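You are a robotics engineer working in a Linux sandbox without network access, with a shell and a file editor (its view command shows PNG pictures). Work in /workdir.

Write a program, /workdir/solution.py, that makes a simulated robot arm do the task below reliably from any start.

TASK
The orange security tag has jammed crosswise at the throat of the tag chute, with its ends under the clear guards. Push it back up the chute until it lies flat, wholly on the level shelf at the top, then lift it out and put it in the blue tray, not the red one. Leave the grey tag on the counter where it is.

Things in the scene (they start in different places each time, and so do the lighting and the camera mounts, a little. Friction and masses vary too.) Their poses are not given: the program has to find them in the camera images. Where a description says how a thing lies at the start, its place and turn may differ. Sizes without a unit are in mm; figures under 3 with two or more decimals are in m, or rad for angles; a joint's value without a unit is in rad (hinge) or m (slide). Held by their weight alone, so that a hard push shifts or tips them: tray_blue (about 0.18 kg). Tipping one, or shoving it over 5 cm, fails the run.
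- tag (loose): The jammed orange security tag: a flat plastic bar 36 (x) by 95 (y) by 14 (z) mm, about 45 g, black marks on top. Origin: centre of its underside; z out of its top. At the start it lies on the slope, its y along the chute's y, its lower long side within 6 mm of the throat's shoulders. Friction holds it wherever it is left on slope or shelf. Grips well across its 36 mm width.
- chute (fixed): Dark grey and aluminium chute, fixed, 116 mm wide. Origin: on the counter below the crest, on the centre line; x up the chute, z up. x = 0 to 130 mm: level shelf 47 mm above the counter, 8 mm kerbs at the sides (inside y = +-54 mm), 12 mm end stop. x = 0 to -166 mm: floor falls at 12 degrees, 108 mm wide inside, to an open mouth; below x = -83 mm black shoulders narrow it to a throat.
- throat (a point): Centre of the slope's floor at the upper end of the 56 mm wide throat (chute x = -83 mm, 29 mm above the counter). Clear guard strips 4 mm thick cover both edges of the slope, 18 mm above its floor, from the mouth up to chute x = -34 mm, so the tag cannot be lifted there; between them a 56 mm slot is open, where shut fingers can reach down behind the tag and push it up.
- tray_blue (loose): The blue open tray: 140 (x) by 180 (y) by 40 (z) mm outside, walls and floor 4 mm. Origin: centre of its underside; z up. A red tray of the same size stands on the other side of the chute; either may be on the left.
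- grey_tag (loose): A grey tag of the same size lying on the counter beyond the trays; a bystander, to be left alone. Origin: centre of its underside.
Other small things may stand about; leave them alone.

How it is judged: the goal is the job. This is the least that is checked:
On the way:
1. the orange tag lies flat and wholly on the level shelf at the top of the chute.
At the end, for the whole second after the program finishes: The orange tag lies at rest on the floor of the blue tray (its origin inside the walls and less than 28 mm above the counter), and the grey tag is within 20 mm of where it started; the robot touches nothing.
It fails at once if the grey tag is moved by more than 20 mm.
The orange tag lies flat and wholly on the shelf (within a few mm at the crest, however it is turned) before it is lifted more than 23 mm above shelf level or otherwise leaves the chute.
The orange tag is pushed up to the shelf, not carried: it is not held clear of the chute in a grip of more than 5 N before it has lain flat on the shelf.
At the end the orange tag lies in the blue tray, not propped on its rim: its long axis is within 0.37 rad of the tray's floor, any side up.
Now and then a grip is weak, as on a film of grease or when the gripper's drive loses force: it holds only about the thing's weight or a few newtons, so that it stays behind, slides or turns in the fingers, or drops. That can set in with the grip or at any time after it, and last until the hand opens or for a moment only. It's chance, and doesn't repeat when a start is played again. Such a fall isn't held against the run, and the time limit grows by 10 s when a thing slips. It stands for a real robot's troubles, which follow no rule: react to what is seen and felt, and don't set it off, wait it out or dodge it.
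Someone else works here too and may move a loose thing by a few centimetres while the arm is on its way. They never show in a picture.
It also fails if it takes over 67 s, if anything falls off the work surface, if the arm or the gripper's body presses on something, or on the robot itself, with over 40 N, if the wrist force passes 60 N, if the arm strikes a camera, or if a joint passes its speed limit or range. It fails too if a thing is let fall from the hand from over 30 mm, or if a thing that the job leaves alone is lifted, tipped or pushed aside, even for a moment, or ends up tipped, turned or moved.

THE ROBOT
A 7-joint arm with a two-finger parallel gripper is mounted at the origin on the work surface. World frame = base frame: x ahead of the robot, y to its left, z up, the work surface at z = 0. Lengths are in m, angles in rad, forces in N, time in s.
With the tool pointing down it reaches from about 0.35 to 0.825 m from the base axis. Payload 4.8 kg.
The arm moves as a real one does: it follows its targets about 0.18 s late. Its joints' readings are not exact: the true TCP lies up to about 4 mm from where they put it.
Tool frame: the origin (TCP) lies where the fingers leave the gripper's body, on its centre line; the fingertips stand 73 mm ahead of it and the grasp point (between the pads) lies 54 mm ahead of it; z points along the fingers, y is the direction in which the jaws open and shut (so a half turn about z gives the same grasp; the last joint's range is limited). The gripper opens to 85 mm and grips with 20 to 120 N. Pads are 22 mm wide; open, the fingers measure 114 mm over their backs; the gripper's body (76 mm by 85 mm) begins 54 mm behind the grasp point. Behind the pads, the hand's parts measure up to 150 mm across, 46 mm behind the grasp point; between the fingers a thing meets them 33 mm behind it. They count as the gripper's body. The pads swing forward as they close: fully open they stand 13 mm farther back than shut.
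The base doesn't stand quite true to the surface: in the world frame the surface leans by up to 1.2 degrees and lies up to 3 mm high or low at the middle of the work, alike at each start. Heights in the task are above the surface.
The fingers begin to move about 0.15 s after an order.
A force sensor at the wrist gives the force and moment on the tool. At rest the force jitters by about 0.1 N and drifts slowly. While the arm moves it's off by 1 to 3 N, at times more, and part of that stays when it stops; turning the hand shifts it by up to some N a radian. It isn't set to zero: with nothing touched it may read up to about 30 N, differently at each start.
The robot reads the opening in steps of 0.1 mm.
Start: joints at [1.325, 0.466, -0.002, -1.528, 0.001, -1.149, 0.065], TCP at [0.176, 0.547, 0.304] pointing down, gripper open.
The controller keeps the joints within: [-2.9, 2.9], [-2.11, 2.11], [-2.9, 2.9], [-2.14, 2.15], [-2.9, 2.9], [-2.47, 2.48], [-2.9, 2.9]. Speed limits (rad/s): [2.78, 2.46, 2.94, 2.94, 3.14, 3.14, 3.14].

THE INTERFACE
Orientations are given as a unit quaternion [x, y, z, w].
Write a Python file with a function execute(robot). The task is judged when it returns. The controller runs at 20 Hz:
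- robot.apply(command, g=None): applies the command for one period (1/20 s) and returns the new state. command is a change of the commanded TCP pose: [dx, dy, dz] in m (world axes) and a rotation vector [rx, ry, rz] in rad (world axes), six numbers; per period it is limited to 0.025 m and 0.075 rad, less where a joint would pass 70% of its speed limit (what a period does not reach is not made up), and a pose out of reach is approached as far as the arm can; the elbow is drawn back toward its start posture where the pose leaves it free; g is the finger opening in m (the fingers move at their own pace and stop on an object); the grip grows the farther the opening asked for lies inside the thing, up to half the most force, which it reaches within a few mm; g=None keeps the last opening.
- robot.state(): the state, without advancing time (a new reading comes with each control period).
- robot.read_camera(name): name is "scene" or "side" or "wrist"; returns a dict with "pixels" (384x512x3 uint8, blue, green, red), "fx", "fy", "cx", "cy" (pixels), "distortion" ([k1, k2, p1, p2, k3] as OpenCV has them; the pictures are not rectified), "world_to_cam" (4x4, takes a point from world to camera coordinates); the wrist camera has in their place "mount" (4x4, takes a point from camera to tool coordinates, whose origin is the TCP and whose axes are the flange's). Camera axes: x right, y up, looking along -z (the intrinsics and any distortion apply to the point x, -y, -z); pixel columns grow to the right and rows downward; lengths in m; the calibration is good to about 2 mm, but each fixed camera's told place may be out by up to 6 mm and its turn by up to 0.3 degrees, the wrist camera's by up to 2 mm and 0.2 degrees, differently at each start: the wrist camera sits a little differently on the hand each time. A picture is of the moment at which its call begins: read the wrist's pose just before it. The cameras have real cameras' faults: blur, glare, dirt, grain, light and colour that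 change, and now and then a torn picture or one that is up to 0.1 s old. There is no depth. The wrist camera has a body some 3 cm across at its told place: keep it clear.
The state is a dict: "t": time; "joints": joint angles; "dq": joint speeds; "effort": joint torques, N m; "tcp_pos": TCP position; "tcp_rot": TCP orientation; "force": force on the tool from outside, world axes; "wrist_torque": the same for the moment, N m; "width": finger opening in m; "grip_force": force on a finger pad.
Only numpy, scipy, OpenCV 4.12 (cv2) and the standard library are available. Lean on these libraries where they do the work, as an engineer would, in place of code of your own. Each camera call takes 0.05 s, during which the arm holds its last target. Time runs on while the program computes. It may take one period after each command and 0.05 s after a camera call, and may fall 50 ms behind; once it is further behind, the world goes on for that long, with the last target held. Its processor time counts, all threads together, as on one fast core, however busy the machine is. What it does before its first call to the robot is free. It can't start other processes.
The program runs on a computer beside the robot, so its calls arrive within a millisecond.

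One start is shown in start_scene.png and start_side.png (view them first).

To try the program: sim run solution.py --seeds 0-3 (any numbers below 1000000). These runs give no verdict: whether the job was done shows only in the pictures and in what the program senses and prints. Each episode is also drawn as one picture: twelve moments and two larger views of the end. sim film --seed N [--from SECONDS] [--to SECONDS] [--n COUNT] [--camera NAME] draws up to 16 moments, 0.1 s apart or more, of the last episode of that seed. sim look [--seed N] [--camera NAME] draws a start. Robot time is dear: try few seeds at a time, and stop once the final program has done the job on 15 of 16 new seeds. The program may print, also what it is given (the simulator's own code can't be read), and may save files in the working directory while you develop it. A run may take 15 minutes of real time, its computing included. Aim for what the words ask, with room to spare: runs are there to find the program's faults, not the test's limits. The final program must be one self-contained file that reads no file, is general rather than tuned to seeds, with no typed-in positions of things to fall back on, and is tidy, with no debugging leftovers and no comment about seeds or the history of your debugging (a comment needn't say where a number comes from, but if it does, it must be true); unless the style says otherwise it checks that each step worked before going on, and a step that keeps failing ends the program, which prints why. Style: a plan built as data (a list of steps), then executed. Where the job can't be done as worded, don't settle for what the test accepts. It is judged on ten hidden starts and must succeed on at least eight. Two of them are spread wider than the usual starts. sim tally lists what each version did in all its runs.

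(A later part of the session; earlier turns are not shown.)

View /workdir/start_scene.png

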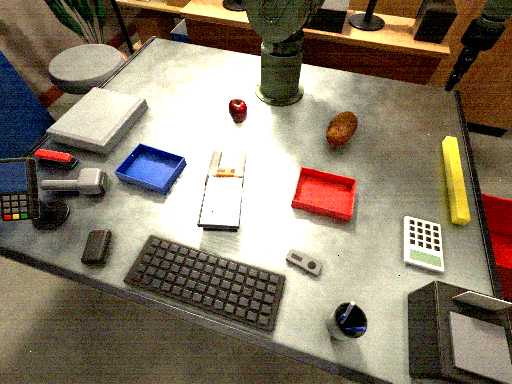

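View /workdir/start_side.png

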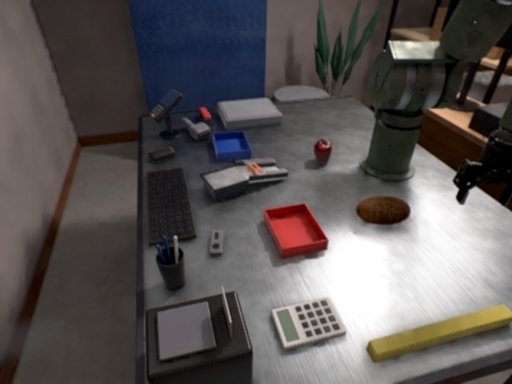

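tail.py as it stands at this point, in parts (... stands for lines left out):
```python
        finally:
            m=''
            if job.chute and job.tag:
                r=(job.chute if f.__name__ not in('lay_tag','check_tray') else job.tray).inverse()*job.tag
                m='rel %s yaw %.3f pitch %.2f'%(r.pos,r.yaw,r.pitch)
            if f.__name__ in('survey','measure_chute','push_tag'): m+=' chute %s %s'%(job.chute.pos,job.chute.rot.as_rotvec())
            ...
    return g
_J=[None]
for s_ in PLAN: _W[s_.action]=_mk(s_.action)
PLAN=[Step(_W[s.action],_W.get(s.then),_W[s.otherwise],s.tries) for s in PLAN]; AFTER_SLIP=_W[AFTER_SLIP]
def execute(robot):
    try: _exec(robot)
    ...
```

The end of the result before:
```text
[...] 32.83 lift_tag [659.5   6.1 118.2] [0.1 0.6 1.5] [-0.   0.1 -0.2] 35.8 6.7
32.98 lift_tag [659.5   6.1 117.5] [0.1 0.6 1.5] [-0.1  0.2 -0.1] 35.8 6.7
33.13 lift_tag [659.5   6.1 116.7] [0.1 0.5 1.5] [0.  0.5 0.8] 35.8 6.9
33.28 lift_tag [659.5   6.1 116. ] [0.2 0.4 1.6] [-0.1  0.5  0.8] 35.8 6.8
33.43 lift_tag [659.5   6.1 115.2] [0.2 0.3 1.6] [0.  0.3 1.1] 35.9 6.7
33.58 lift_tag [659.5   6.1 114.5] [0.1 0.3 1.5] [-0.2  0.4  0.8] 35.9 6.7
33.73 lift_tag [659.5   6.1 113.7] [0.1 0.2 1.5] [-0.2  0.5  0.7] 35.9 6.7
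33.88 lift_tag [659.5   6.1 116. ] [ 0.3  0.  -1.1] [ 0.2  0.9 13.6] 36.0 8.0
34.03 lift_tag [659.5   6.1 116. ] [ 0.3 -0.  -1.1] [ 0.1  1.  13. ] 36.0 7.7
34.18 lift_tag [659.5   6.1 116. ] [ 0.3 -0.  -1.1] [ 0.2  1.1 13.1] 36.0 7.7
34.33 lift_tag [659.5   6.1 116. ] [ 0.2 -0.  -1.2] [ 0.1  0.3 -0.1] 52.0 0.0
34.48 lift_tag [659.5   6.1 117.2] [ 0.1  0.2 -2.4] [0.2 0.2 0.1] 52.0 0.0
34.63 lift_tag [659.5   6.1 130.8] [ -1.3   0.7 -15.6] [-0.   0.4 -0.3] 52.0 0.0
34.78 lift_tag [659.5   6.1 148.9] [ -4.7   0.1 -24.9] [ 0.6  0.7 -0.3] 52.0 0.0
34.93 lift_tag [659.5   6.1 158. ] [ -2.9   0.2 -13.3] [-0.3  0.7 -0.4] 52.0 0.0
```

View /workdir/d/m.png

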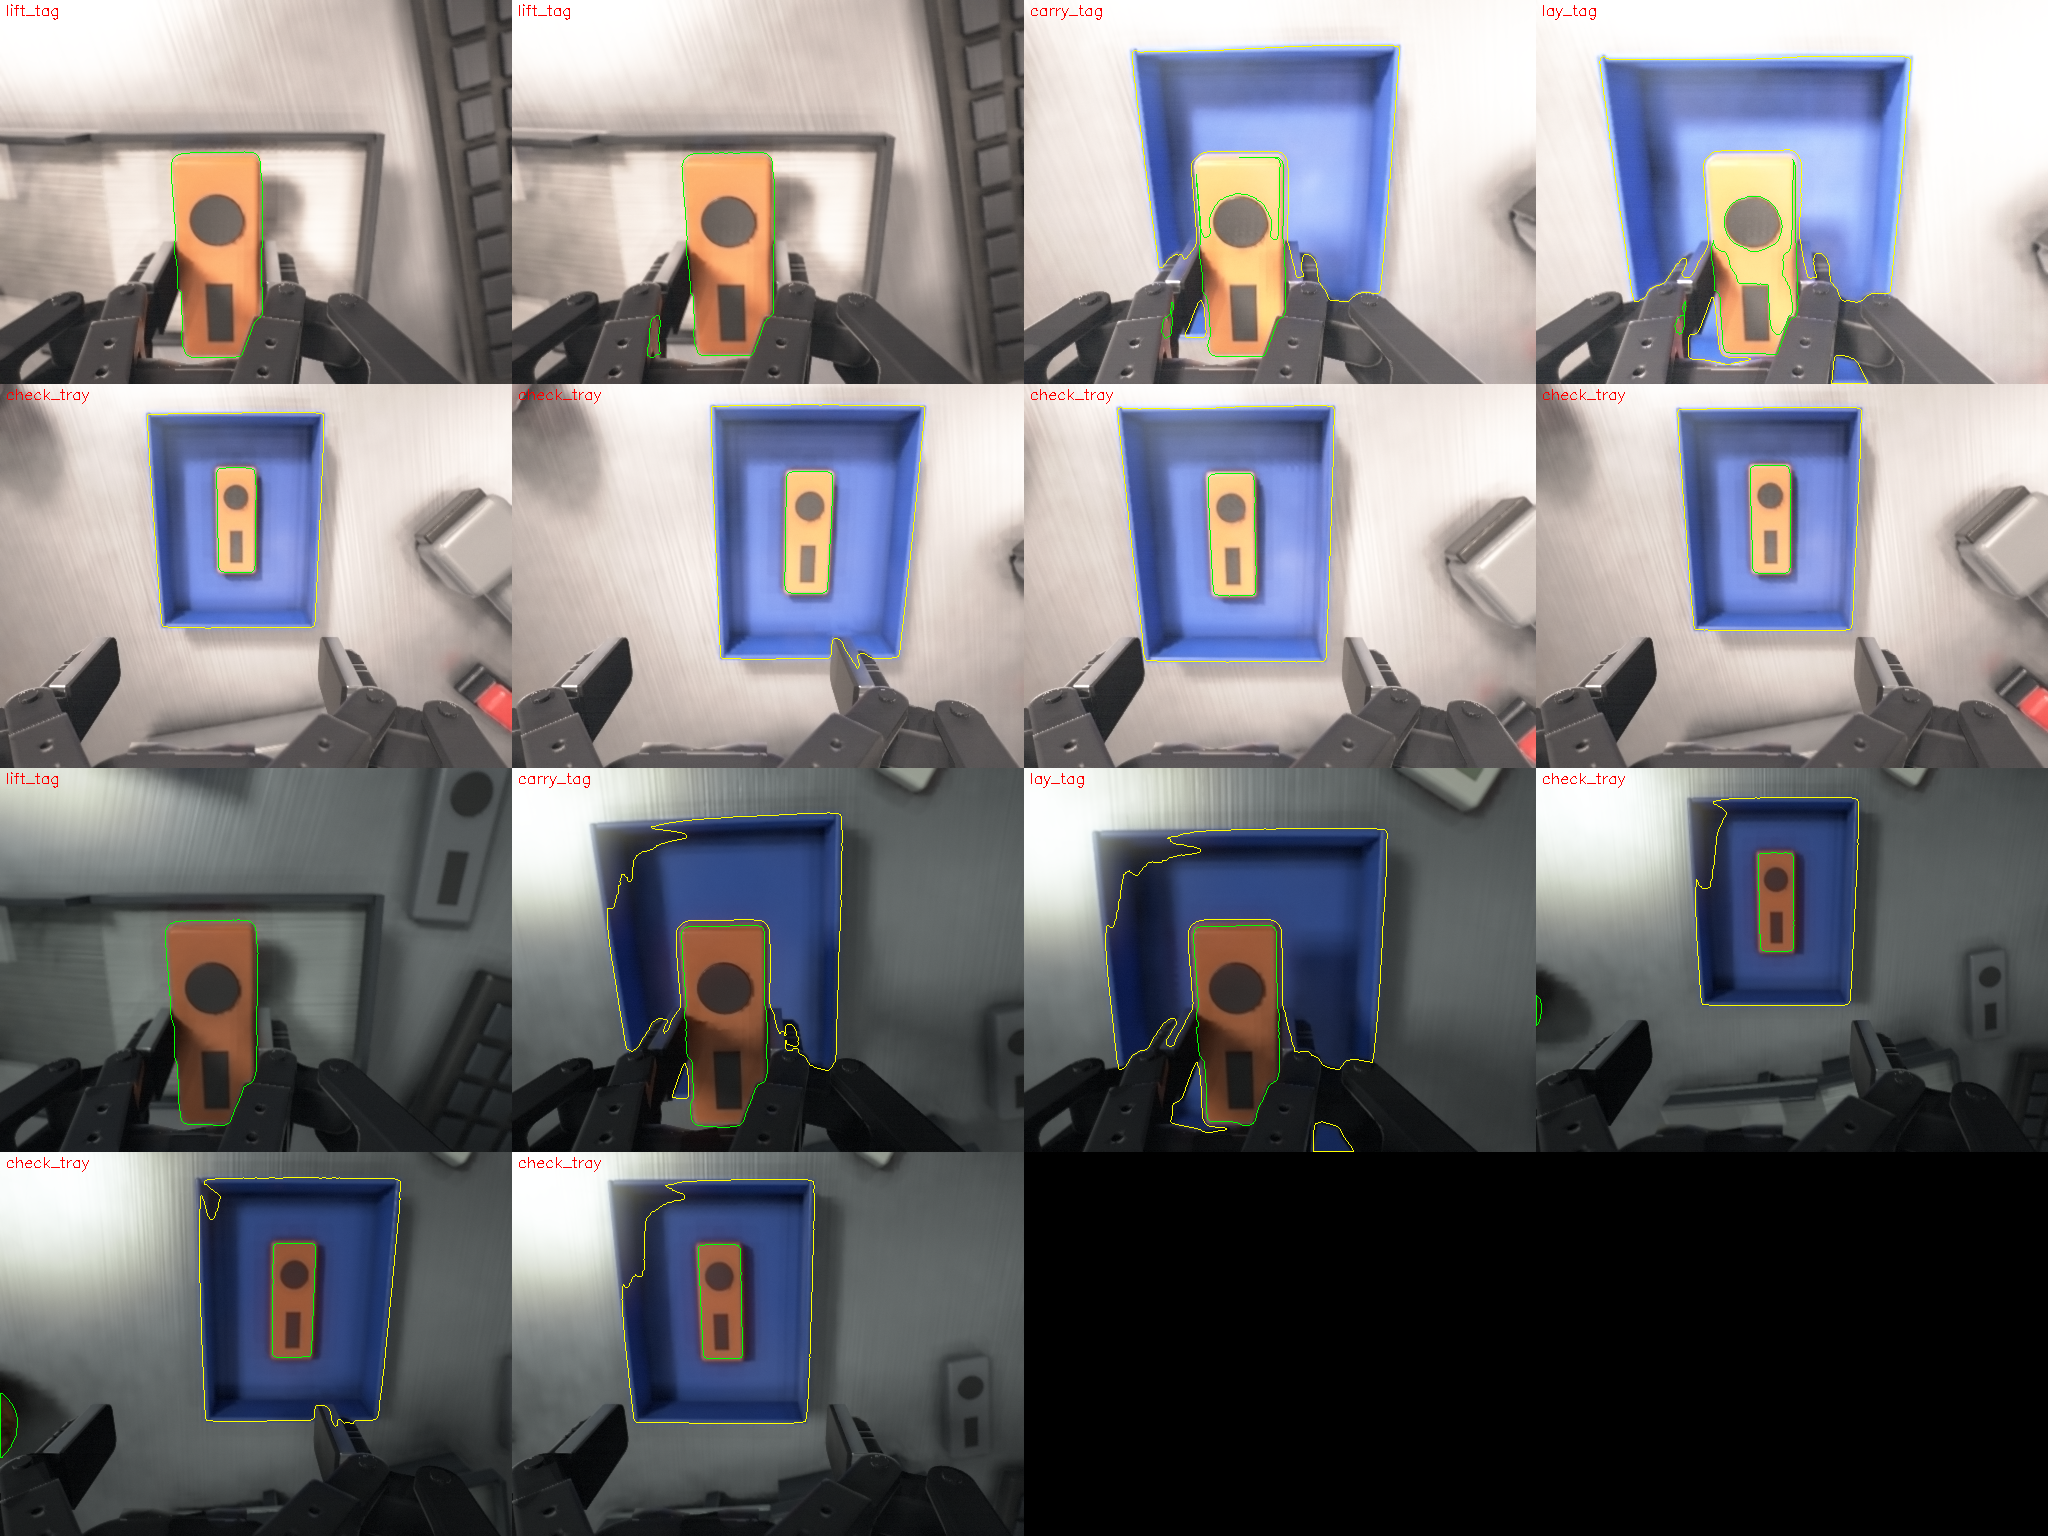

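```bash
cd /workdir; python3 - <<'E'
s=open('solution.py').read()
def rep(a,b):
    global s
    assert s.count(a)==1,a
    s=s.replace(a,b)
def block(a,b,new):
    global s
    i=s.index(a); j=s.index(b,i); s=s[:i]+new+s[j:]
rep("TOUCH_FORCE = 2.5","TOUCH_FORCE = 3.0")
rep('''    """The tag is no longer between the fingers."""
''','''    """The tag is no longer between the fingers."""


class WeakGrip(StepFailed):
    """The grip was weak; the tag lies between the opened fingers, ready for another."""
''')
rep('''        image = cv2.GaussianBlur(shot["pixels"], (3, 3), 0).astype(np.float32)
''','''        image = cv2.GaussianBlur(shot["pixels"], (3, 3), 0).astype(np.float32)
        self.red_clipped = image[..., 2] > 230
''')
block("    def orange_mask","    def blue_mask",'''    def orange_mask(self):
        """Orange, which shows yellow where overexposed, with its fringe, which is pink on blue."""
        chroma = self.red - self.blue
        hue = (self.green - self.blue) / np.maximum(chroma, 1)
        tinted = (hue > 0.14) & (hue < np.where(self.red_clipped, 0.95, 0.7))
        core = hysteresis(tinted & (chroma > 0.13 * self.red + 7),
                          tinted & (hue > 0.2) & (chroma > 0.28 * self.red + 10))
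        reddish = (self.red - self.green > 0.16 * self.red + 8) & (chroma > 0)
        return core | (cv2.dilate(core, np.ones((5, 5), np.uint8)) & reddish)

''')
block("    def settle","    def follow",'''    def settle(self, slack=0.003):
        """Wait until the tool stands still within slack of its target, or for a second."""
        trail = []
        for _ in range(20):
            self.command(self.target)
            trail.append(self.state["tcp_pos"])
            if (len(trail) >= 4 and np.linalg.norm(trail[-1] - trail[-3]) < 0.0007
                    and np.abs(self.state["dq"]).max() < 0.04
                    and np.linalg.norm(trail[-1] - self.target.pos) < slack):
                break

''')
rep("def move(self, goal, speed=0.25,","def move(self, goal, speed=0.3,")
block("    def reach(","    def rise_to",'''    def arrives(self, goal, **how):
        """Move through free space, making up for any shortfall; say if the goal was reached."""
        for _ in range(2):
            self.move(goal, **how)
            if (np.linalg.norm(self.pose.pos - goal.pos) < 0.005
                    and (self.pose.rot * goal.rot.inv()).magnitude() < 0.03):
                return True
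            self.target = self.pose
        return False

    def reach(self, goal, **how):
        if not self.arrives(goal, **how):
            raise StepFailed("the arm cannot reach the pose it needs")

''')
block("    def feel_down","    def set_fingers",'''    def feel_down(self, expected_z, overrun, lift):
        """Creep down for a contact expected at the TCP height expected_z, or up to overrun lower.

        Returns the TCP's height at the contact, and ends `lift` above it; None if there is none.
        The arm is stiff, so only a slow approach keeps the touch light."""
        baseline = self.state["force"][2]
        while max(self.pose.pos[2] - 0.002, self.target.pos[2]) > expected_z - overrun - 0.002:
            speed = CREEP_SPEED if self.target.pos[2] > expected_z + 0.003 else TOUCH_SPEED
            self.command(self.target.shifted(-speed * PERIOD * UP))
            push = self.state["force"][2] - baseline
            if push > TOUCH_FORCE:
                z = self.pose.pos[2]
                self.command(self.target.at_height(z + lift))
                self.settle(slack=0.0025)
                return z
            baseline += 0.05 * push
        return None

''')
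rep("while max(self.pose.pos[2] - 0.002, self.target.pos[2]) > expected_z - overrun - 0.002:","while self.target.pos[2] > expected_z - overrun - 0.002:")
rep("(len(widths) < 8 or","(len(widths) < 7 or")
rep('''        self.reach(goal, opening=OPEN)
        return self.look()''','''        self.arrives(goal, opening=OPEN)
        return self.look()''')
rep('''        arm.set_fingers(PUSH_OPENING)
        arm.move(tool_at(start_x, 0.011), speed=0.04, limit=BUMP_FORCE)''','''        if arm.state["width"] > PUSH_OPENING + 0.002:
            arm.set_fingers(PUSH_OPENING)
        arm.move(tool_at(start_x, 0.010), speed=0.04, limit=BUMP_FORCE)''')
rep("arm.feel_down(expected_z, 0.008, lift","arm.feel_down(expected_z, 0.010, lift")
rep("PUSH_SPEED = 0.04","PUSH_SPEED = 0.045")
rep('''    def grip_tag(self):
        """Come down round the tag, feel for what it lies on, and grip just above that."""''','''    def straddle_tag(self):
        """Come down round the tag, feel for what it lies on, and stop just above that."""''')
block("        arm.set_fingers(max(self.tag_size[0] - 0.016","        held = ",'''
    def grip_tag(self):
        """Close on the tag, which the jaws centre and square between them."""
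        arm = self.arm
        arm.set_fingers(max(self.tag_size[0] - 0.016, 0.0))
        width, force = arm.state["width"], arm.state["grip_force"]
        if abs(width - self.tag_size[0]) > 0.006:
            raise StepFailed(f"the fingers closed to {width * 1000:.0f} mm, not the tag's width")
        if force < FIRM_GRIP:
            arm.set_fingers(self.tag_size[0] + 0.016)
            raise WeakGrip(f"the grip is only {force:.0f} N")
        arm.holding = width
''')
block("    def measure_in_hand","    def lowest_point",'''    def measure_in_hand(self, view):
        """Update how the tag sits in the fingers, if the picture shows it there.

        Returns how far its ends have moved in them."""
        tool, before = self.arm.pose, self.in_hand
        centre = view.project((tool * before).pos).tolist()
        outlines = [outline for outline in contours(view.orange_mask()) if cv2.contourArea(outline) > 1500
                    and cv2.pointPolygonTest(outline, centre, True) > -60]
        if not outlines:
            return 0.0
        fits = [fit_silhouette([(view, max(outlines, key=cv2.contourArea))],
                               box_corners(self.tag_size, TAG_BEVEL),
                               (tool * before).adjusted([0, 0, 0, turn, 0, 0]),
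                               [0.002, 0.01, 0.003, 0.2, 0.01, 0.01]) for turn in (0, -0.5, 0.5)]
        fit = min(fits, key=lambda fit: fit.cost)
        now = tool.inverse() * fit.pose
        if fit.agreement > 0.6 and np.linalg.norm(now.pos - before.pos) < 0.04:
            self.in_hand = now
        ends = np.outer((-0.5, 0.5), self.tag_size * [0, 1, 0])
        return np.linalg.norm(self.in_hand(ends) - before(ends), axis=1).max()

''')
block("    def lift_tag","    def tool_in_tray",'''    def lift_tag(self):
        """Lift the tag; if it shifts in the fingers or the grip fades, put it back for a new grip."""
        arm = self.arm
        start = arm.target
        rest_z = self.lowest_point(start)
        arm.move(start.shifted(0.016 * UP), speed=0.04)
        shifted = self.measure_in_hand(arm.look()) > 0.010
        if shifted or arm.state["grip_force"] < FIRM_GRIP:
            down = self.raised(start, rest_z)
            arm.move(down.at_height(min(down.pos[2] + 0.006, arm.target.pos[2])), speed=0.03)
            arm.feel_down(down.pos[2], 0.005, lift=0.001)
            self.let_go()
            if shifted:
                raise StepFailed("the tag shifted in the fingers")
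            arm.move(start)
            raise WeakGrip("the grip faded")
        arm.rise_to(self.raised(arm.target, CARRY_Z).pos[2])

''')
rep("arm.move(self.tool_in_tray(floor + 0.014)","arm.move(self.tool_in_tray(floor + 0.012)")
rep('''        arm.set_fingers(self.tag_size[0] + 0.016)
        arm.rise_to(TIP_SHUT + CARRY_Z)
''','''        arm.set_fingers(self.tag_size[0] + 0.016)
''')
block("    def find_tag","# ---------------------------------------------------------------- the plan",'''    def find_tag(self):
        """Measure the tag however it has come to lie, starting where it was last known to be."""
        arm = self.arm
        if self.in_hand:
            self.tag, self.in_hand = arm.pose * self.in_hand, None
        if arm.state["width"] < self.tag_size[0] + 0.01:
            arm.set_fingers(self.tag_size[0] + 0.016)
        yaw = arm.target.yaw + np.pi / 2
        near = self.tag.at_height(SHELF_Z).pos
        for _ in range(3):
            views = arm.stereo_look(near, yaw)
            try:
                found = [tag_blob(view, near) for view in views]
            except StepFailed:
                near = tag_blob(arm.look("scene"), near).pose.pos
                continue
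            centre = triangulate(found)
            if np.linalg.norm((centre - near)[:2]) < 0.04:
                break
            near = np.array([*centre[:2], SHELF_Z])
        else:
            raise StepFailed("the orange tag is not to be found")
        fits = [(fit_tag(found, make_pose(centre, found[0].pose.yaw, pitch),
                         [0.02, 0.02, 0.02, 0.3, 0.05, 0.2], size), size)
                for size, pitch in product((TAG_SIZE, TAG_SIZE[::-1]), (0, -0.6, 0.6))]
        fit, size = min(fits, key=lambda pair: pair[0].cost)
        if fit.agreement < 0.55:
            raise StepFailed("the orange patch does not match the tag's shape")
        self.tag, self.tag_size = fit.pose, size
        if np.linalg.norm(self.tag.pos - self.tray.pos) < 0.13:
            self.measure_tray(views[1])

    def check_tray(self):
        """See that the tag lies on the blue tray's floor."""
        tag = self.tray.inverse() * self.tag
        inside = np.all(np.abs(tag(box_corners(self.tag_size))[:, :2]) < TRAY_SIZE[:2] / 2)
        height = tag.pos[2] - self.tag_size[2] / 2 + TRAY_SIZE[2] / 2 - TRAY_WALL
        if not inside or height > 0.012 or abs(tag.pitch) > 0.25:
            raise StepFailed("the tag does not lie on the blue tray's floor")


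''')
rep('''def convex_outline(''','''def triangulate(pair):
    """Where the lines of sight to the middles of two blobs cross."""
    heights = np.arange(-0.02, 0.09, 0.002)
    first, second = (np.concatenate([blob.view.on_plane(cv2.minAreaRect(blob.outline)[0], z) for z in heights])
                     for blob in pair)
    return (first + second)[np.linalg.norm(first - second, axis=1).argmin()] / 2


def convex_outline(''')
block("# After a step comes","def execute",'''# After a step comes `then` (None: done); after its failure `otherwise`, unless it has failed
# `tries` times. The mishaps in DETOURS lead to the same step wherever they happen.
Step = namedtuple("Step", "action then otherwise tries")

PLAN = [
    Step(Job.survey, then=Job.measure_chute, otherwise=Job.survey, tries=4),
    Step(Job.measure_chute, then=Job.push_tag, otherwise=Job.survey, tries=4),
    Step(Job.push_tag, then=Job.check_shelf, otherwise=Job.look_again, tries=3),
    Step(Job.check_shelf, then=Job.straddle_tag, otherwise=Job.look_again, tries=3),
    Step(Job.straddle_tag, then=Job.grip_tag, otherwise=Job.find_tag, tries=4),
    Step(Job.grip_tag, then=Job.lift_tag, otherwise=Job.find_tag, tries=4),
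    Step(Job.lift_tag, then=Job.carry_tag, otherwise=Job.find_tag, tries=4),
    Step(Job.carry_tag, then=Job.lay_tag, otherwise=Job.resight_tray, tries=4),
    Step(Job.lay_tag, then=Job.find_tag, otherwise=Job.carry_tag, tries=4),
    Step(Job.find_tag, then=Job.check_tray, otherwise=Job.find_tag, tries=3),
    Step(Job.check_tray, then=None, otherwise=Job.straddle_tag, tries=6),
    # Reached only after a failure.
    Step(Job.look_again, then=Job.push_tag, otherwise=Job.look_again, tries=3),
    Step(Job.resight_tray, then=Job.carry_tag, otherwise=Job.carry_tag, tries=4),
]
DETOURS = {TagLost: Job.find_tag, WeakGrip: Job.grip_tag}


''')
rep("action = AFTER_SLIP if isinstance(failure, TagLost) else step.otherwise","action = DETOURS.get(type(failure), step.otherwise)")
open('solution.py','w').write(s)
t=open('tail.py').read()
t=t.replace("AFTER_SLIP=_W[AFTER_SLIP]","DETOURS={k:_W[v] for k,v in DETOURS.items()}").replace("not in('lay_tag','check_tray')","not in('lay_tag','check_tray')")
open('tail.py','w').write(t)
E
python3 vw.py carry,lay,check_t d/r_1799214693338422450.pkl d/r_1799214695087425991.pkl
(cat solution.py; echo "VERB=True;HOOK=None"; cat tail.py) > dev.py; sim run dev.py --seeds 1-4
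```

View /workdir/d/m.png

```text
seed 1: ran (36.44 s, 0.44 s of it while the program computed)
  peaks (forces smoothed over 0.04 s; joint_speed as a share of its limit): {'wrist_N': 30.82, 'joint_speed': 0.42}
  printed:
         fit [0.5259 0.3712 0.0172] yaw -0.009 pitch -0.000 cost 35.7 agr 0.88
         fit [0.5225 0.3824 0.0193] yaw -0.015 pitch -0.000 cost 8.9 agr 1.00
      [0.5] survey rel [-0.064   0.      0.0404] yaw -0.000 pitch 0.00 chute [0.5844 0.1526 0.    ] [0.     0.     0.2886] tray [0.5259 0.3712 0.0172] -0.01 w 0.0854 g 0
         fit [ 0.5791  0.1551 -0.0111] yaw 0.278 pitch -0.001 cost 32.0 agr 0.73
         fit [ 0.5792  0.155  -0.011 ] yaw 0.279 pitch -0.001 cost 22.7 agr 0.80
         fit [ 0.5778  0.1537 -0.0081] yaw 0.282 pitch -0.002 cost 37.9 agr 0.78
         fit [0.5143 0.1351 0.033 ] yaw 0.267 pitch -0.001 cost 102.0 agr 0.63
      [4.4] measure_chute rel [-0.0662 -0.0003  0.0411] yaw -0.015 pitch 0.00 chute [ 0.5778  0.1537 -0.0081] [-0.0017  0.0002  0.2817] w 0.0850 g 0
         feel 0.09370458755302434 err 2.0 mm
      [14.0] push_tag rel [ 0.06   -0.0003  0.054 ] yaw -0.015 pitch 0.00 chute [ 0.5778  0.1537 -0.0062] [-0.0017  0.0002  0.2817] w 0.0060 g 0
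         fit [0.634  0.1723 0.0492] yaw 0.284 pitch -0.004 cost 50.6 agr 0.71
      [17.4] check_shelf rel [0.0592 0.0022 0.0554] yaw 0.002 pitch -0.00 w 0.0850 g 0
         fit [0.634  0.1726 0.0501] yaw 0.283 pitch -0.006 cost 12.7 agr 0.99
         feel 0.10886255687513982 err -1.9 mm
      [23.1] straddle_tag rel [0.0593 0.0025 0.0563] yaw 0.001 pitch -0.00 w 0.0580 g 0
      [23.6] grip_tag rel [0.0593 0.0025 0.0563] yaw 0.001 pitch -0.00 w 0.0342 g 60
         fit [0.6344 0.1722 0.0659] yaw 0.281 pitch 0.009 cost 8.0 agr 0.97
         fit [0.6343 0.1722 0.0657] yaw 0.282 pitch 0.001 cost 21.0 agr 0.97
         fit [0.6344 0.1722 0.066 ] yaw 0.281 pitch 0.015 cost 19.5 agr 0.97
         in hand moved 2.0 mm [-0.0008 -0.0009  0.0671] [ 0.9999  0.002  -0.0128]
      [24.9] lift_tag rel [0.0593 0.0025 0.0563] yaw 0.001 pitch -0.00 w 0.0342 g 60
         fit [0.5251 0.3687 0.09  ] yaw -0.013 pitch -0.049 cost 11.9 agr 0.97
         fit [0.5251 0.3687 0.0897] yaw -0.013 pitch -0.061 cost 22.4 agr 0.97
         fit [0.5251 0.3686 0.09  ] yaw -0.014 pitch -0.042 cost 25.4 agr 0.97
         in hand moved 6.0 mm [-0.0029 -0.0018  0.0702] [0.9993 0.0017 0.0385]
         fit [0.518  0.375  0.0079] yaw 0.026 pitch -0.000 cost 20.4 agr 0.87
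      [26.7] carry_tag rel [0.0593 0.0025 0.0563] yaw 0.001 pitch -0.00 tray [0.518  0.375  0.0079] 0.03 w 0.0342 g 60
         fit [0.5181 0.3749 0.0484] yaw 0.024 pitch 0.020 cost 7.2 agr 0.98
         fit [0.518  0.3748 0.048 ] yaw 0.025 pitch 0.010 cost 20.5 agr 0.98
         fit [0.5181 0.3749 0.0487] yaw 0.024 pitch 0.030 cost 18.4 agr 0.98
         in hand moved 2.0 mm [-0.0031 -0.0017  0.0712] [0.9998 0.0014 0.0174]
         fit [0.518  0.3756 0.0075] yaw 0.026 pitch -0.000 cost 29.5 agr 0.84
         feel 0.07064136662861148 err 0.4 mm
      [31.7] lay_tag rel [ 0.001   0.0011 -0.0079] yaw -0.002 pitch 0.00 w 0.0520 g 0
         fit [0.5186 0.3767 0.0004] yaw 0.018 pitch 0.006 cost 10.1 agr 1.00
         fit [0.5186 0.3768 0.0001] yaw 0.019 pitch -0.017 cost 18.0 agr 1.00
         fit [0.5186 0.3767 0.0006] yaw 0.018 pitch 0.020 cost 17.6 agr 1.00
         fit [0.519  0.3759 0.0436] yaw 0.019 pitch 0.031 cost 345.0 agr 0.48
         fit [0.5184 0.3906 0.0391] yaw 0.033 pitch -0.315 cost 362.7 agr 0.35
         fit [0.519  0.3757 0.0434] yaw 0.019 pitch 0.049 cost 351.9 agr 0.48
         fit [0.5183 0.3744 0.0079] yaw 0.026 pitch -0.002 cost 11.4 agr 0.97
      [35.1] find_tag rel [0.0051 0.2307 0.0069] yaw -0.263 pitch 0.01 w 0.0850 g 0
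      [35.1] check_tray rel [ 0.0004  0.0023 -0.0075] yaw -0.008 pitch 0.01 tray [0.5183 0.3744 0.0079] 0.03 w 0.0850 g 0
    35.1 s: the orange tag lies in the blue tray.
    d/r_1799214859808711728.pkl
seed 2: ran (37.48 s, 0.33 s of it while the program computed)
  peaks (forces smoothed over 0.04 s; joint_speed as a share of its limit): {'wrist_N': 17.3, 'joint_speed': 0.39}; upsets: ['tray_blue was moved 19 mm at 12.4 s']
  printed:
         fit [ 0.5475 -0.3009  0.019 ] yaw -0.152 pitch 0.000 cost 8.0 agr 0.99
      [0.4] survey rel [-0.064   0.      0.0404] yaw -0.000 pitch 0.00 chute [ 0.5712 -0.1117  0.    ] [ 0.      0.     -0.2323] tray [ 0.5475 -0.3009  0.019 ] -0.15 w 0.0854 g 0
         fit [ 0.5732 -0.12   -0.0036] yaw -0.229 pitch -0.001 cost 27.6 agr 0.82
         fit [ 0.5737 -0.1197 -0.0039] yaw -0.234 pitch -0.001 cost 22.9 agr 0.82
         fit [ 0.5726 -0.1193 -0.002 ] yaw -0.234 pitch -0.002 cost 28.6 agr 0.91
         fit [ 0.5095 -0.1044  0.0373] yaw -0.282 pitch 0.010 cost 80.1 agr 0.75
      [5.4] measure_chute rel [-0.0649 -0.0002  0.0392] yaw -0.048 pitch 0.01 chute [ 0.5726 -0.1193 -0.002 ] [-0.0019  0.0011 -0.2338] w 0.0850 g 0
         feel 0.09796401914529287 err 0.2 mm
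      [15.2] push_tag rel [ 0.06   -0.0002  0.054 ] yaw -0.048 pitch 0.01 chute [ 0.5726 -0.1193 -0.0019] [-0.0019  0.0011 -0.2338] w 0.0060 g 0
         fit [ 0.633  -0.1292  0.052 ] yaw -0.236 pitch -0.001 cost 5.3 agr 1.00
      [18.5] check_shelf rel [0.061  0.0043 0.0539] yaw -0.002 pitch 0.00 w 0.0850 g 0
         fit [ 0.6331 -0.1301  0.0522] yaw -0.237 pitch -0.005 cost 4.7 agr 1.00
         feel 0.11386765014027689 err 0.9 mm
      [23.6] straddle_tag rel [0.0613 0.0034 0.0542] yaw -0.003 pitch -0.00 w 0.0580 g 0
      [24.0] grip_tag rel [0.0613 0.0034 0.0542] yaw -0.003 pitch -0.00 w 0.0343 g 60
         fit [ 0.6347 -0.1304  0.067 ] yaw -0.240 pitch -0.047 cost 11.3 agr 0.96
         fit [ 0.6346 -0.1304  0.0666] yaw -0.239 pitch -0.060 cost 21.1 agr 0.96
         fit [ 0.6347 -0.1304  0.0673] yaw -0.240 pitch -0.037 cost 25.5 agr 0.96
         in hand moved 4.0 mm [-0.0004  0.0005  0.0711] [0.999  0.0028 0.0439]
      [25.3] lift_tag rel [0.0613 0.0034 0.0542] yaw -0.003 pitch -0.00 w 0.0343 g 60
         fit [ 0.5485 -0.3002  0.0899] yaw -0.149 pitch -0.015 cost 10.4 agr 0.97
         fit [ 0.5485 -0.3001  0.0896] yaw -0.149 pitch -0.027 cost 22.1 agr 0.97
         fit [ 0.5485 -0.3002  0.09  ] yaw -0.150 pitch -0.007 cost 22.9 agr 0.97
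         in hand moved 3.6 mm [-0.0019  0.0003  0.0735] [ 0.9981 -0.0002  0.0618]
         fit [ 0.57   -0.3104  0.0157] yaw -0.128 pitch 0.001 cost 22.0 agr 0.97
         fit [ 0.5682 -0.3096  0.0893] yaw -0.127 pitch -0.003 cost 9.8 agr 0.97
         fit [ 0.5682 -0.3095  0.089 ] yaw -0.126 pitch -0.015 cost 21.7 agr 0.97
         fit [ 0.5683 -0.3096  0.0896] yaw -0.128 pitch 0.009 cost 22.3 agr 0.97
         in hand moved 0.7 mm [-0.0021  0.0002  0.0738] [ 0.9977 -0.0026  0.0683]
         fit [ 0.569  -0.3102  0.0165] yaw -0.132 pitch -0.001 cost 5.6 agr 0.94
      [28.5] carry_tag rel [0.0613 0.0034 0.0542] yaw -0.003 pitch -0.00 tray [ 0.569  -0.3102  0.0165] -0.13 w 0.0343 g 60
         fit [ 0.5685 -0.3088  0.0568] yaw -0.126 pitch 0.010 cost 9.9 agr 0.97
         fit [ 0.5685 -0.3088  0.0565] yaw -0.125 pitch -0.002 cost 22.5 agr 0.97
         fit [ 0.5686 -0.3088  0.0571] yaw -0.127 pitch 0.021 cost 21.7 agr 0.97
         in hand moved 0.8 mm [-0.0019  0.0002  0.0734] [ 0.9982 -0.0023  0.0604]
         fit [ 0.569  -0.3104  0.0169] yaw -0.130 pitch 0.002 cost 25.6 agr 0.92
         feel 0.08371917093942385 err 2.9 mm
      [32.5] lay_tag rel [-0.0003  0.0006 -0.0067] yaw 0.002 pitch -0.00 w 0.0520 g 0
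         fit [ 0.5689 -0.3089  0.0114] yaw -0.133 pitch -0.036 cost 15.7 agr 1.00
         fit [ 0.5689 -0.3089  0.0113] yaw -0.133 pitch -0.055 cost 22.5 agr 1.00
         fit [ 0.5689 -0.3089  0.0116] yaw -0.133 pitch -0.020 cost 24.4 agr 1.00
         fit [ 0.5691 -0.3096  0.0508] yaw -0.134 pitch 0.042 cost 350.8 agr 0.48
         fit [ 0.57   -0.3013  0.0319] yaw -0.123 pitch -0.941 cost 392.1 agr 0.31
         fit [ 0.5691 -0.3098  0.0505] yaw -0.133 pitch 0.063 cost 357.5 agr 0.48
         fit [ 0.5683 -0.3113  0.0188] yaw -0.137 pitch -0.003 cost 3.8 agr 1.00
      [36.2] find_tag rel [ 0.0403 -0.1853  0.013 ] yaw 0.101 pitch -0.03 w 0.0850 g 0
      [36.2] check_tray rel [ 0.0003  0.0025 -0.0073] yaw 0.005 pitch -0.03 tray [ 0.5683 -0.3113  0.0188] -0.14 w 0.0850 g 0
    36.2 s: the orange tag lies in the blue tray.
    d/r_1799214860719018210.pkl
seed 3: ran (37.97 s, 0.37 s of it while the program computed)
  peaks (forces smoothed over 0.04 s; joint_speed as a share of its limit): {'wrist_N': 25.44, 'joint_speed': 0.4}; upsets: ['tray_blue was moved 25 mm at 2.7 s']
  printed:
         fit [ 0.5516 -0.2644  0.0206] yaw 0.003 pitch -0.000 cost 3.5 agr 1.00
         fit [ 0.5472 -0.2671  0.0206] yaw 0.031 pitch -0.000 cost 23.0 agr 0.80
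      [0.5] survey rel [-0.064  -0.      0.0404] yaw -0.000 pitch 0.00 chute [0.5677 0.0229 0.    ] [0.     0.     0.0448] tray [ 0.5516 -0.2644  0.0206] 0.00 w 0.0854 g 0
         fit [ 0.5667  0.0222 -0.0043] yaw 0.061 pitch -0.001 cost 23.9 agr 0.82
         fit [ 0.5665  0.0222 -0.0039] yaw 0.061 pitch -0.001 cost 17.4 agr 0.90
         fit [ 0.5651  0.022  -0.0033] yaw 0.062 pitch 0.000 cost 43.2 agr 0.72
         fit [0.5021 0.0182 0.0373] yaw 0.027 pitch 0.008 cost 80.1 agr 0.85
      [4.6] measure_chute rel [-0.0632  0.0001  0.0405] yaw -0.035 pitch 0.01 chute [ 0.5651  0.022  -0.0033] [0.0001 0.0013 0.0619] w 0.0850 g 0
         feel 0.09621353346044195 err -0.9 mm
      [14.6] push_tag rel [0.06   0.0001 0.054 ] yaw -0.035 pitch 0.01 chute [ 0.5651  0.022  -0.0042] [0.0001 0.0013 0.0619] w 0.0060 g 0
         fit [0.6248 0.0286 0.0508] yaw 0.061 pitch 0.002 cost 18.1 agr 1.00
      [17.9] check_shelf rel [0.0599 0.0029 0.055 ] yaw -0.001 pitch 0.00 w 0.0850 g 0
         fit [0.6244 0.0296 0.0508] yaw 0.060 pitch 0.001 cost 1.8 agr 1.00
         feel 0.11129523475048546 err -0.2 mm
      [23.8] straddle_tag rel [0.0595 0.004  0.055 ] yaw -0.002 pitch 0.00 w 0.0580 g 0
      [24.2] grip_tag rel [0.0595 0.004  0.055 ] yaw -0.002 pitch 0.00 w 0.0343 g 60
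         fit [0.6223 0.0304 0.0658] yaw 0.056 pitch -0.031 cost 12.7 agr 0.94
         fit [0.6223 0.0304 0.066 ] yaw 0.056 pitch -0.040 cost 23.1 agr 0.94
         fit [0.6223 0.0305 0.0654] yaw 0.057 pitch -0.021 cost 26.8 agr 0.94
         in hand moved 2.9 mm [-0.0008  0.0003  0.0683] [-0.9995 -0.004   0.0313]
      [25.5] lift_tag rel [0.0595 0.004  0.055 ] yaw -0.002 pitch 0.00 w 0.0343 g 60
         fit [ 0.5519 -0.2621  0.0911] yaw 0.002 pitch 0.011 cost 13.5 agr 0.96
         fit [ 0.5518 -0.2622  0.0916] yaw 0.002 pitch -0.005 cost 26.2 agr 0.97
         fit [ 0.5519 -0.2621  0.0907] yaw 0.002 pitch 0.024 cost 25.2 agr 0.95
         in hand moved 1.8 mm [-0.0015 -0.0002  0.0693] [-0.9998 -0.0021  0.0189]
         fit [ 0.5388 -0.2384  0.0185] yaw 0.014 pitch -0.003 cost 11.3 agr 0.88
         fit [ 0.5389 -0.237   0.0914] yaw 0.013 pitch -0.005 cost 15.2 agr 0.95
         fit [ 0.5389 -0.2372  0.092 ] yaw 0.013 pitch -0.020 cost 27.0 agr 0.93
         fit [ 0.5389 -0.2369  0.0908] yaw 0.014 pitch 0.010 cost 27.6 agr 0.95
         in hand moved 1.5 mm [-0.0021 -0.0001  0.0704] [-0.9997  0.0004  0.0233]
         fit [ 0.5393 -0.2404  0.0185] yaw 0.019 pitch -0.004 cost 15.1 agr 0.94
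      [29.0] carry_tag rel [0.0595 0.004  0.055 ] yaw -0.002 pitch 0.00 tray [ 0.5393 -0.2404  0.0185] 0.02 w 0.0343 g 60
         fit [ 0.5375 -0.2398  0.0591] yaw 0.018 pitch 0.013 cost 17.1 agr 0.92
         fit [ 0.5375 -0.2401  0.0601] yaw 0.018 pitch -0.020 cost 29.4 agr 0.86
         fit [ 0.5376 -0.2397  0.0586] yaw 0.019 pitch 0.034 cost 28.5 agr 0.88
         in hand moved 1.2 mm [-0.002   0.0001  0.0699] [-0.9999 -0.0001  0.0107]
         fit [ 0.5389 -0.2402  0.0187] yaw 0.021 pitch -0.007 cost 22.5 agr 0.89
         feel 0.07974899335881419 err 0.4 mm
      [33.5] lay_tag rel [ 0.0001  0.0002 -0.0089] yaw -0.000 pitch 0.01 w 0.0520 g 0
         fit [ 0.5394 -0.2436  0.0122] yaw 0.020 pitch -0.032 cost 9.8 agr 1.00
         fit [ 0.5394 -0.2434  0.0123] yaw 0.020 pitch -0.054 cost 16.7 agr 1.00
         fit [ 0.5394 -0.2436  0.012 ] yaw 0.020 pitch -0.016 cost 18.5 agr 1.00
         fit [ 0.5391 -0.2421  0.053 ] yaw 0.019 pitch -0.065 cost 360.1 agr 0.48
         fit [ 0.5391 -0.242   0.0528] yaw 0.019 pitch -0.081 cost 366.2 agr 0.48
         fit [ 0.5393 -0.2563  0.0477] yaw 0.021 pitch 0.313 cost 389.3 agr 0.31
         fit [ 0.54   -0.2411  0.0176] yaw 0.019 pitch -0.008 cost 10.5 agr 0.99
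      [36.7] find_tag rel [-0.0421 -0.2634  0.0163] yaw -0.042 pitch -0.03 w 0.0850 g 0
      [36.7] check_tray rel [-0.0007 -0.0024 -0.0055] yaw 0.001 pitch -0.02 tray [ 0.54   -0.2411  0.0176] 0.02 w 0.0850 g 0
    36.7 s: the orange tag lies in the blue tray.
    d/r_1799214860920878834.pkl
seed 4: ran (37.17 s, 0.42 s of it while the program computed)
  peaks (forces smoothed over 0.04 s; joint_speed as a share of its limit): {'wrist_N': 17.99, 'joint_speed': 0.39}
  printed:
         fit [0.5574 0.4145 0.0171] yaw -0.013 pitch 0.000 cost 52.3 agr 0.69
         fit [0.5573 0.4125 0.0182] yaw -0.026 pitch -0.000 cost 10.6 agr 1.00
      [0.5] survey rel [-0.064   0.      0.0404] yaw -0.000 pitch 0.00 chute [ 0.5526 -0.0628  0.    ] [ 0.      0.     -0.2579] tray [0.5574 0.4145 0.0171] -0.01 w 0.0854 g 0
         fit [ 0.5576 -0.0633 -0.0027] yaw -0.240 pitch -0.001 cost 20.8 agr 0.90
         fit [ 0.5577 -0.0635 -0.0028] yaw -0.238 pitch -0.001 cost 10.3 agr 0.97
         fit [ 0.5582 -0.0638 -0.0044] yaw -0.236 pitch -0.001 cost 31.9 agr 0.80
         fit [ 0.4945 -0.0499  0.0353] yaw -0.284 pitch 0.009 cost 48.4 agr 0.85
      [5.1] measure_chute rel [-0.0652 -0.0015  0.0396] yaw -0.048 pitch 0.01 chute [ 0.5582 -0.0638 -0.0044] [-0.0014  0.0011 -0.2362] w 0.0850 g 0
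         feel 0.09703469237306975 err 1.6 mm
      [14.8] push_tag rel [ 0.06   -0.0015  0.054 ] yaw -0.048 pitch 0.01 chute [ 0.5582 -0.0638 -0.0028] [-0.0014  0.0011 -0.2362] w 0.0060 g 0
         fit [ 0.6173 -0.0768  0.052 ] yaw -0.237 pitch -0.003 cost 12.7 agr 1.00
      [18.1] check_shelf rel [0.0605 0.0011 0.0548] yaw -0.000 pitch -0.00 w 0.0850 g 0
         fit [ 0.6178 -0.0767  0.0525] yaw -0.240 pitch -0.005 cost 3.7 agr 1.00
         feel 0.11305631164918145 err -0.2 mm
      [23.5] straddle_tag rel [0.0609 0.0013 0.0554] yaw -0.003 pitch -0.00 w 0.0580 g 0
      [24.0] grip_tag rel [0.0609 0.0013 0.0554] yaw -0.003 pitch -0.00 w 0.0343 g 60
         fit [ 0.6188 -0.0775  0.0677] yaw -0.241 pitch -0.026 cost 18.1 agr 0.92
         fit [ 0.6188 -0.0775  0.0674] yaw -0.241 pitch -0.037 cost 29.3 agr 0.92
         fit [ 0.6188 -0.0775  0.0678] yaw -0.242 pitch -0.014 cost 31.1 agr 0.93
         in hand moved 2.7 mm [-0.0011  0.0001  0.0696] [0.9997 0.0016 0.0225]
      [25.3] lift_tag rel [0.0609 0.0013 0.0554] yaw -0.003 pitch -0.00 w 0.0343 g 60
         fit [0.5569 0.4151 0.0909] yaw -0.010 pitch -0.025 cost 22.8 agr 0.89
         fit [0.5568 0.4151 0.0901] yaw -0.010 pitch -0.052 cost 33.5 agr 0.89
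         fit [0.5569 0.4151 0.0913] yaw -0.009 pitch 0.002 cost 35.5 agr 0.86
         in hand moved 4.0 mm [-0.0022 -0.0005  0.072 ] [ 0.9988 -0.0011  0.0499]
         fit [0.5582 0.4132 0.0021] yaw 0.002 pitch -0.000 cost 16.6 agr 0.95
      [28.5] carry_tag rel [0.0609 0.0013 0.0554] yaw -0.003 pitch -0.00 tray [0.5582 0.4132 0.0021] 0.00 w 0.0343 g 60
         fit [0.5575 0.4135 0.0424] yaw 0.007 pitch 0.030 cost 18.5 agr 0.93
         fit [0.5575 0.4134 0.0414] yaw 0.007 pitch -0.004 cost 31.6 agr 0.92
         fit [0.5576 0.4137 0.0433] yaw 0.007 pitch 0.064 cost 28.7 agr 0.86
         in hand moved 2.1 mm [-0.0024 -0.0005  0.0727] [ 0.9998 -0.0046  0.02  ]
         fit [0.5578 0.4138 0.0028] yaw 0.003 pitch 0.001 cost 10.8 agr 0.97
         feel 0.06958426177195852 err 3.7 mm
      [32.5] lay_tag rel [ 0.0007  0.0001 -0.0061] yaw 0.005 pitch -0.00 w 0.0520 g 0
         fit [ 0.5589  0.4154 -0.0031] yaw 0.001 pitch 0.010 cost 19.9 agr 1.00
         fit [ 0.5589  0.4154 -0.0034] yaw 0.002 pitch -0.021 cost 27.8 agr 1.00
         fit [ 0.5589  0.4153 -0.0029] yaw 0.001 pitch 0.035 cost 27.3 agr 1.00
         fit [0.5591 0.4143 0.0398] yaw -0.001 pitch 0.054 cost 323.3 agr 0.48
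         fit [0.5591 0.4248 0.0215] yaw -0.001 pitch -0.896 cost 359.3 agr 0.27
         fit [0.5591 0.4141 0.0395] yaw -0.001 pitch 0.078 cost 329.6 agr 0.48
         fit [0.5577 0.4123 0.003 ] yaw -0.001 pitch -0.003 cost 5.5 agr 1.00
      [35.9] find_tag rel [-0.1115  0.466   0.0003] yaw 0.238 pitch 0.01 w 0.0850 g 0
      [35.9] check_tray rel [ 0.0011  0.0031 -0.0061] yaw 0.002 pitch 0.01 tray [0.5577 0.4123 0.003 ] -0.00 w 0.0850 g 0
    35.9 s: the orange tag lies in the blue tray.
    d/r_1799214860378466346.pkl
seed 1 drawn, picture: /workdir/pics/film_15_1.png
seed 2 drawn, picture: /workdir/pics/film_15_2.png
seed 3 drawn, picture: /workdir/pics/film_15_3.png
seed 4 drawn, picture: /workdir/pics/film_15_4.png
4 run
```

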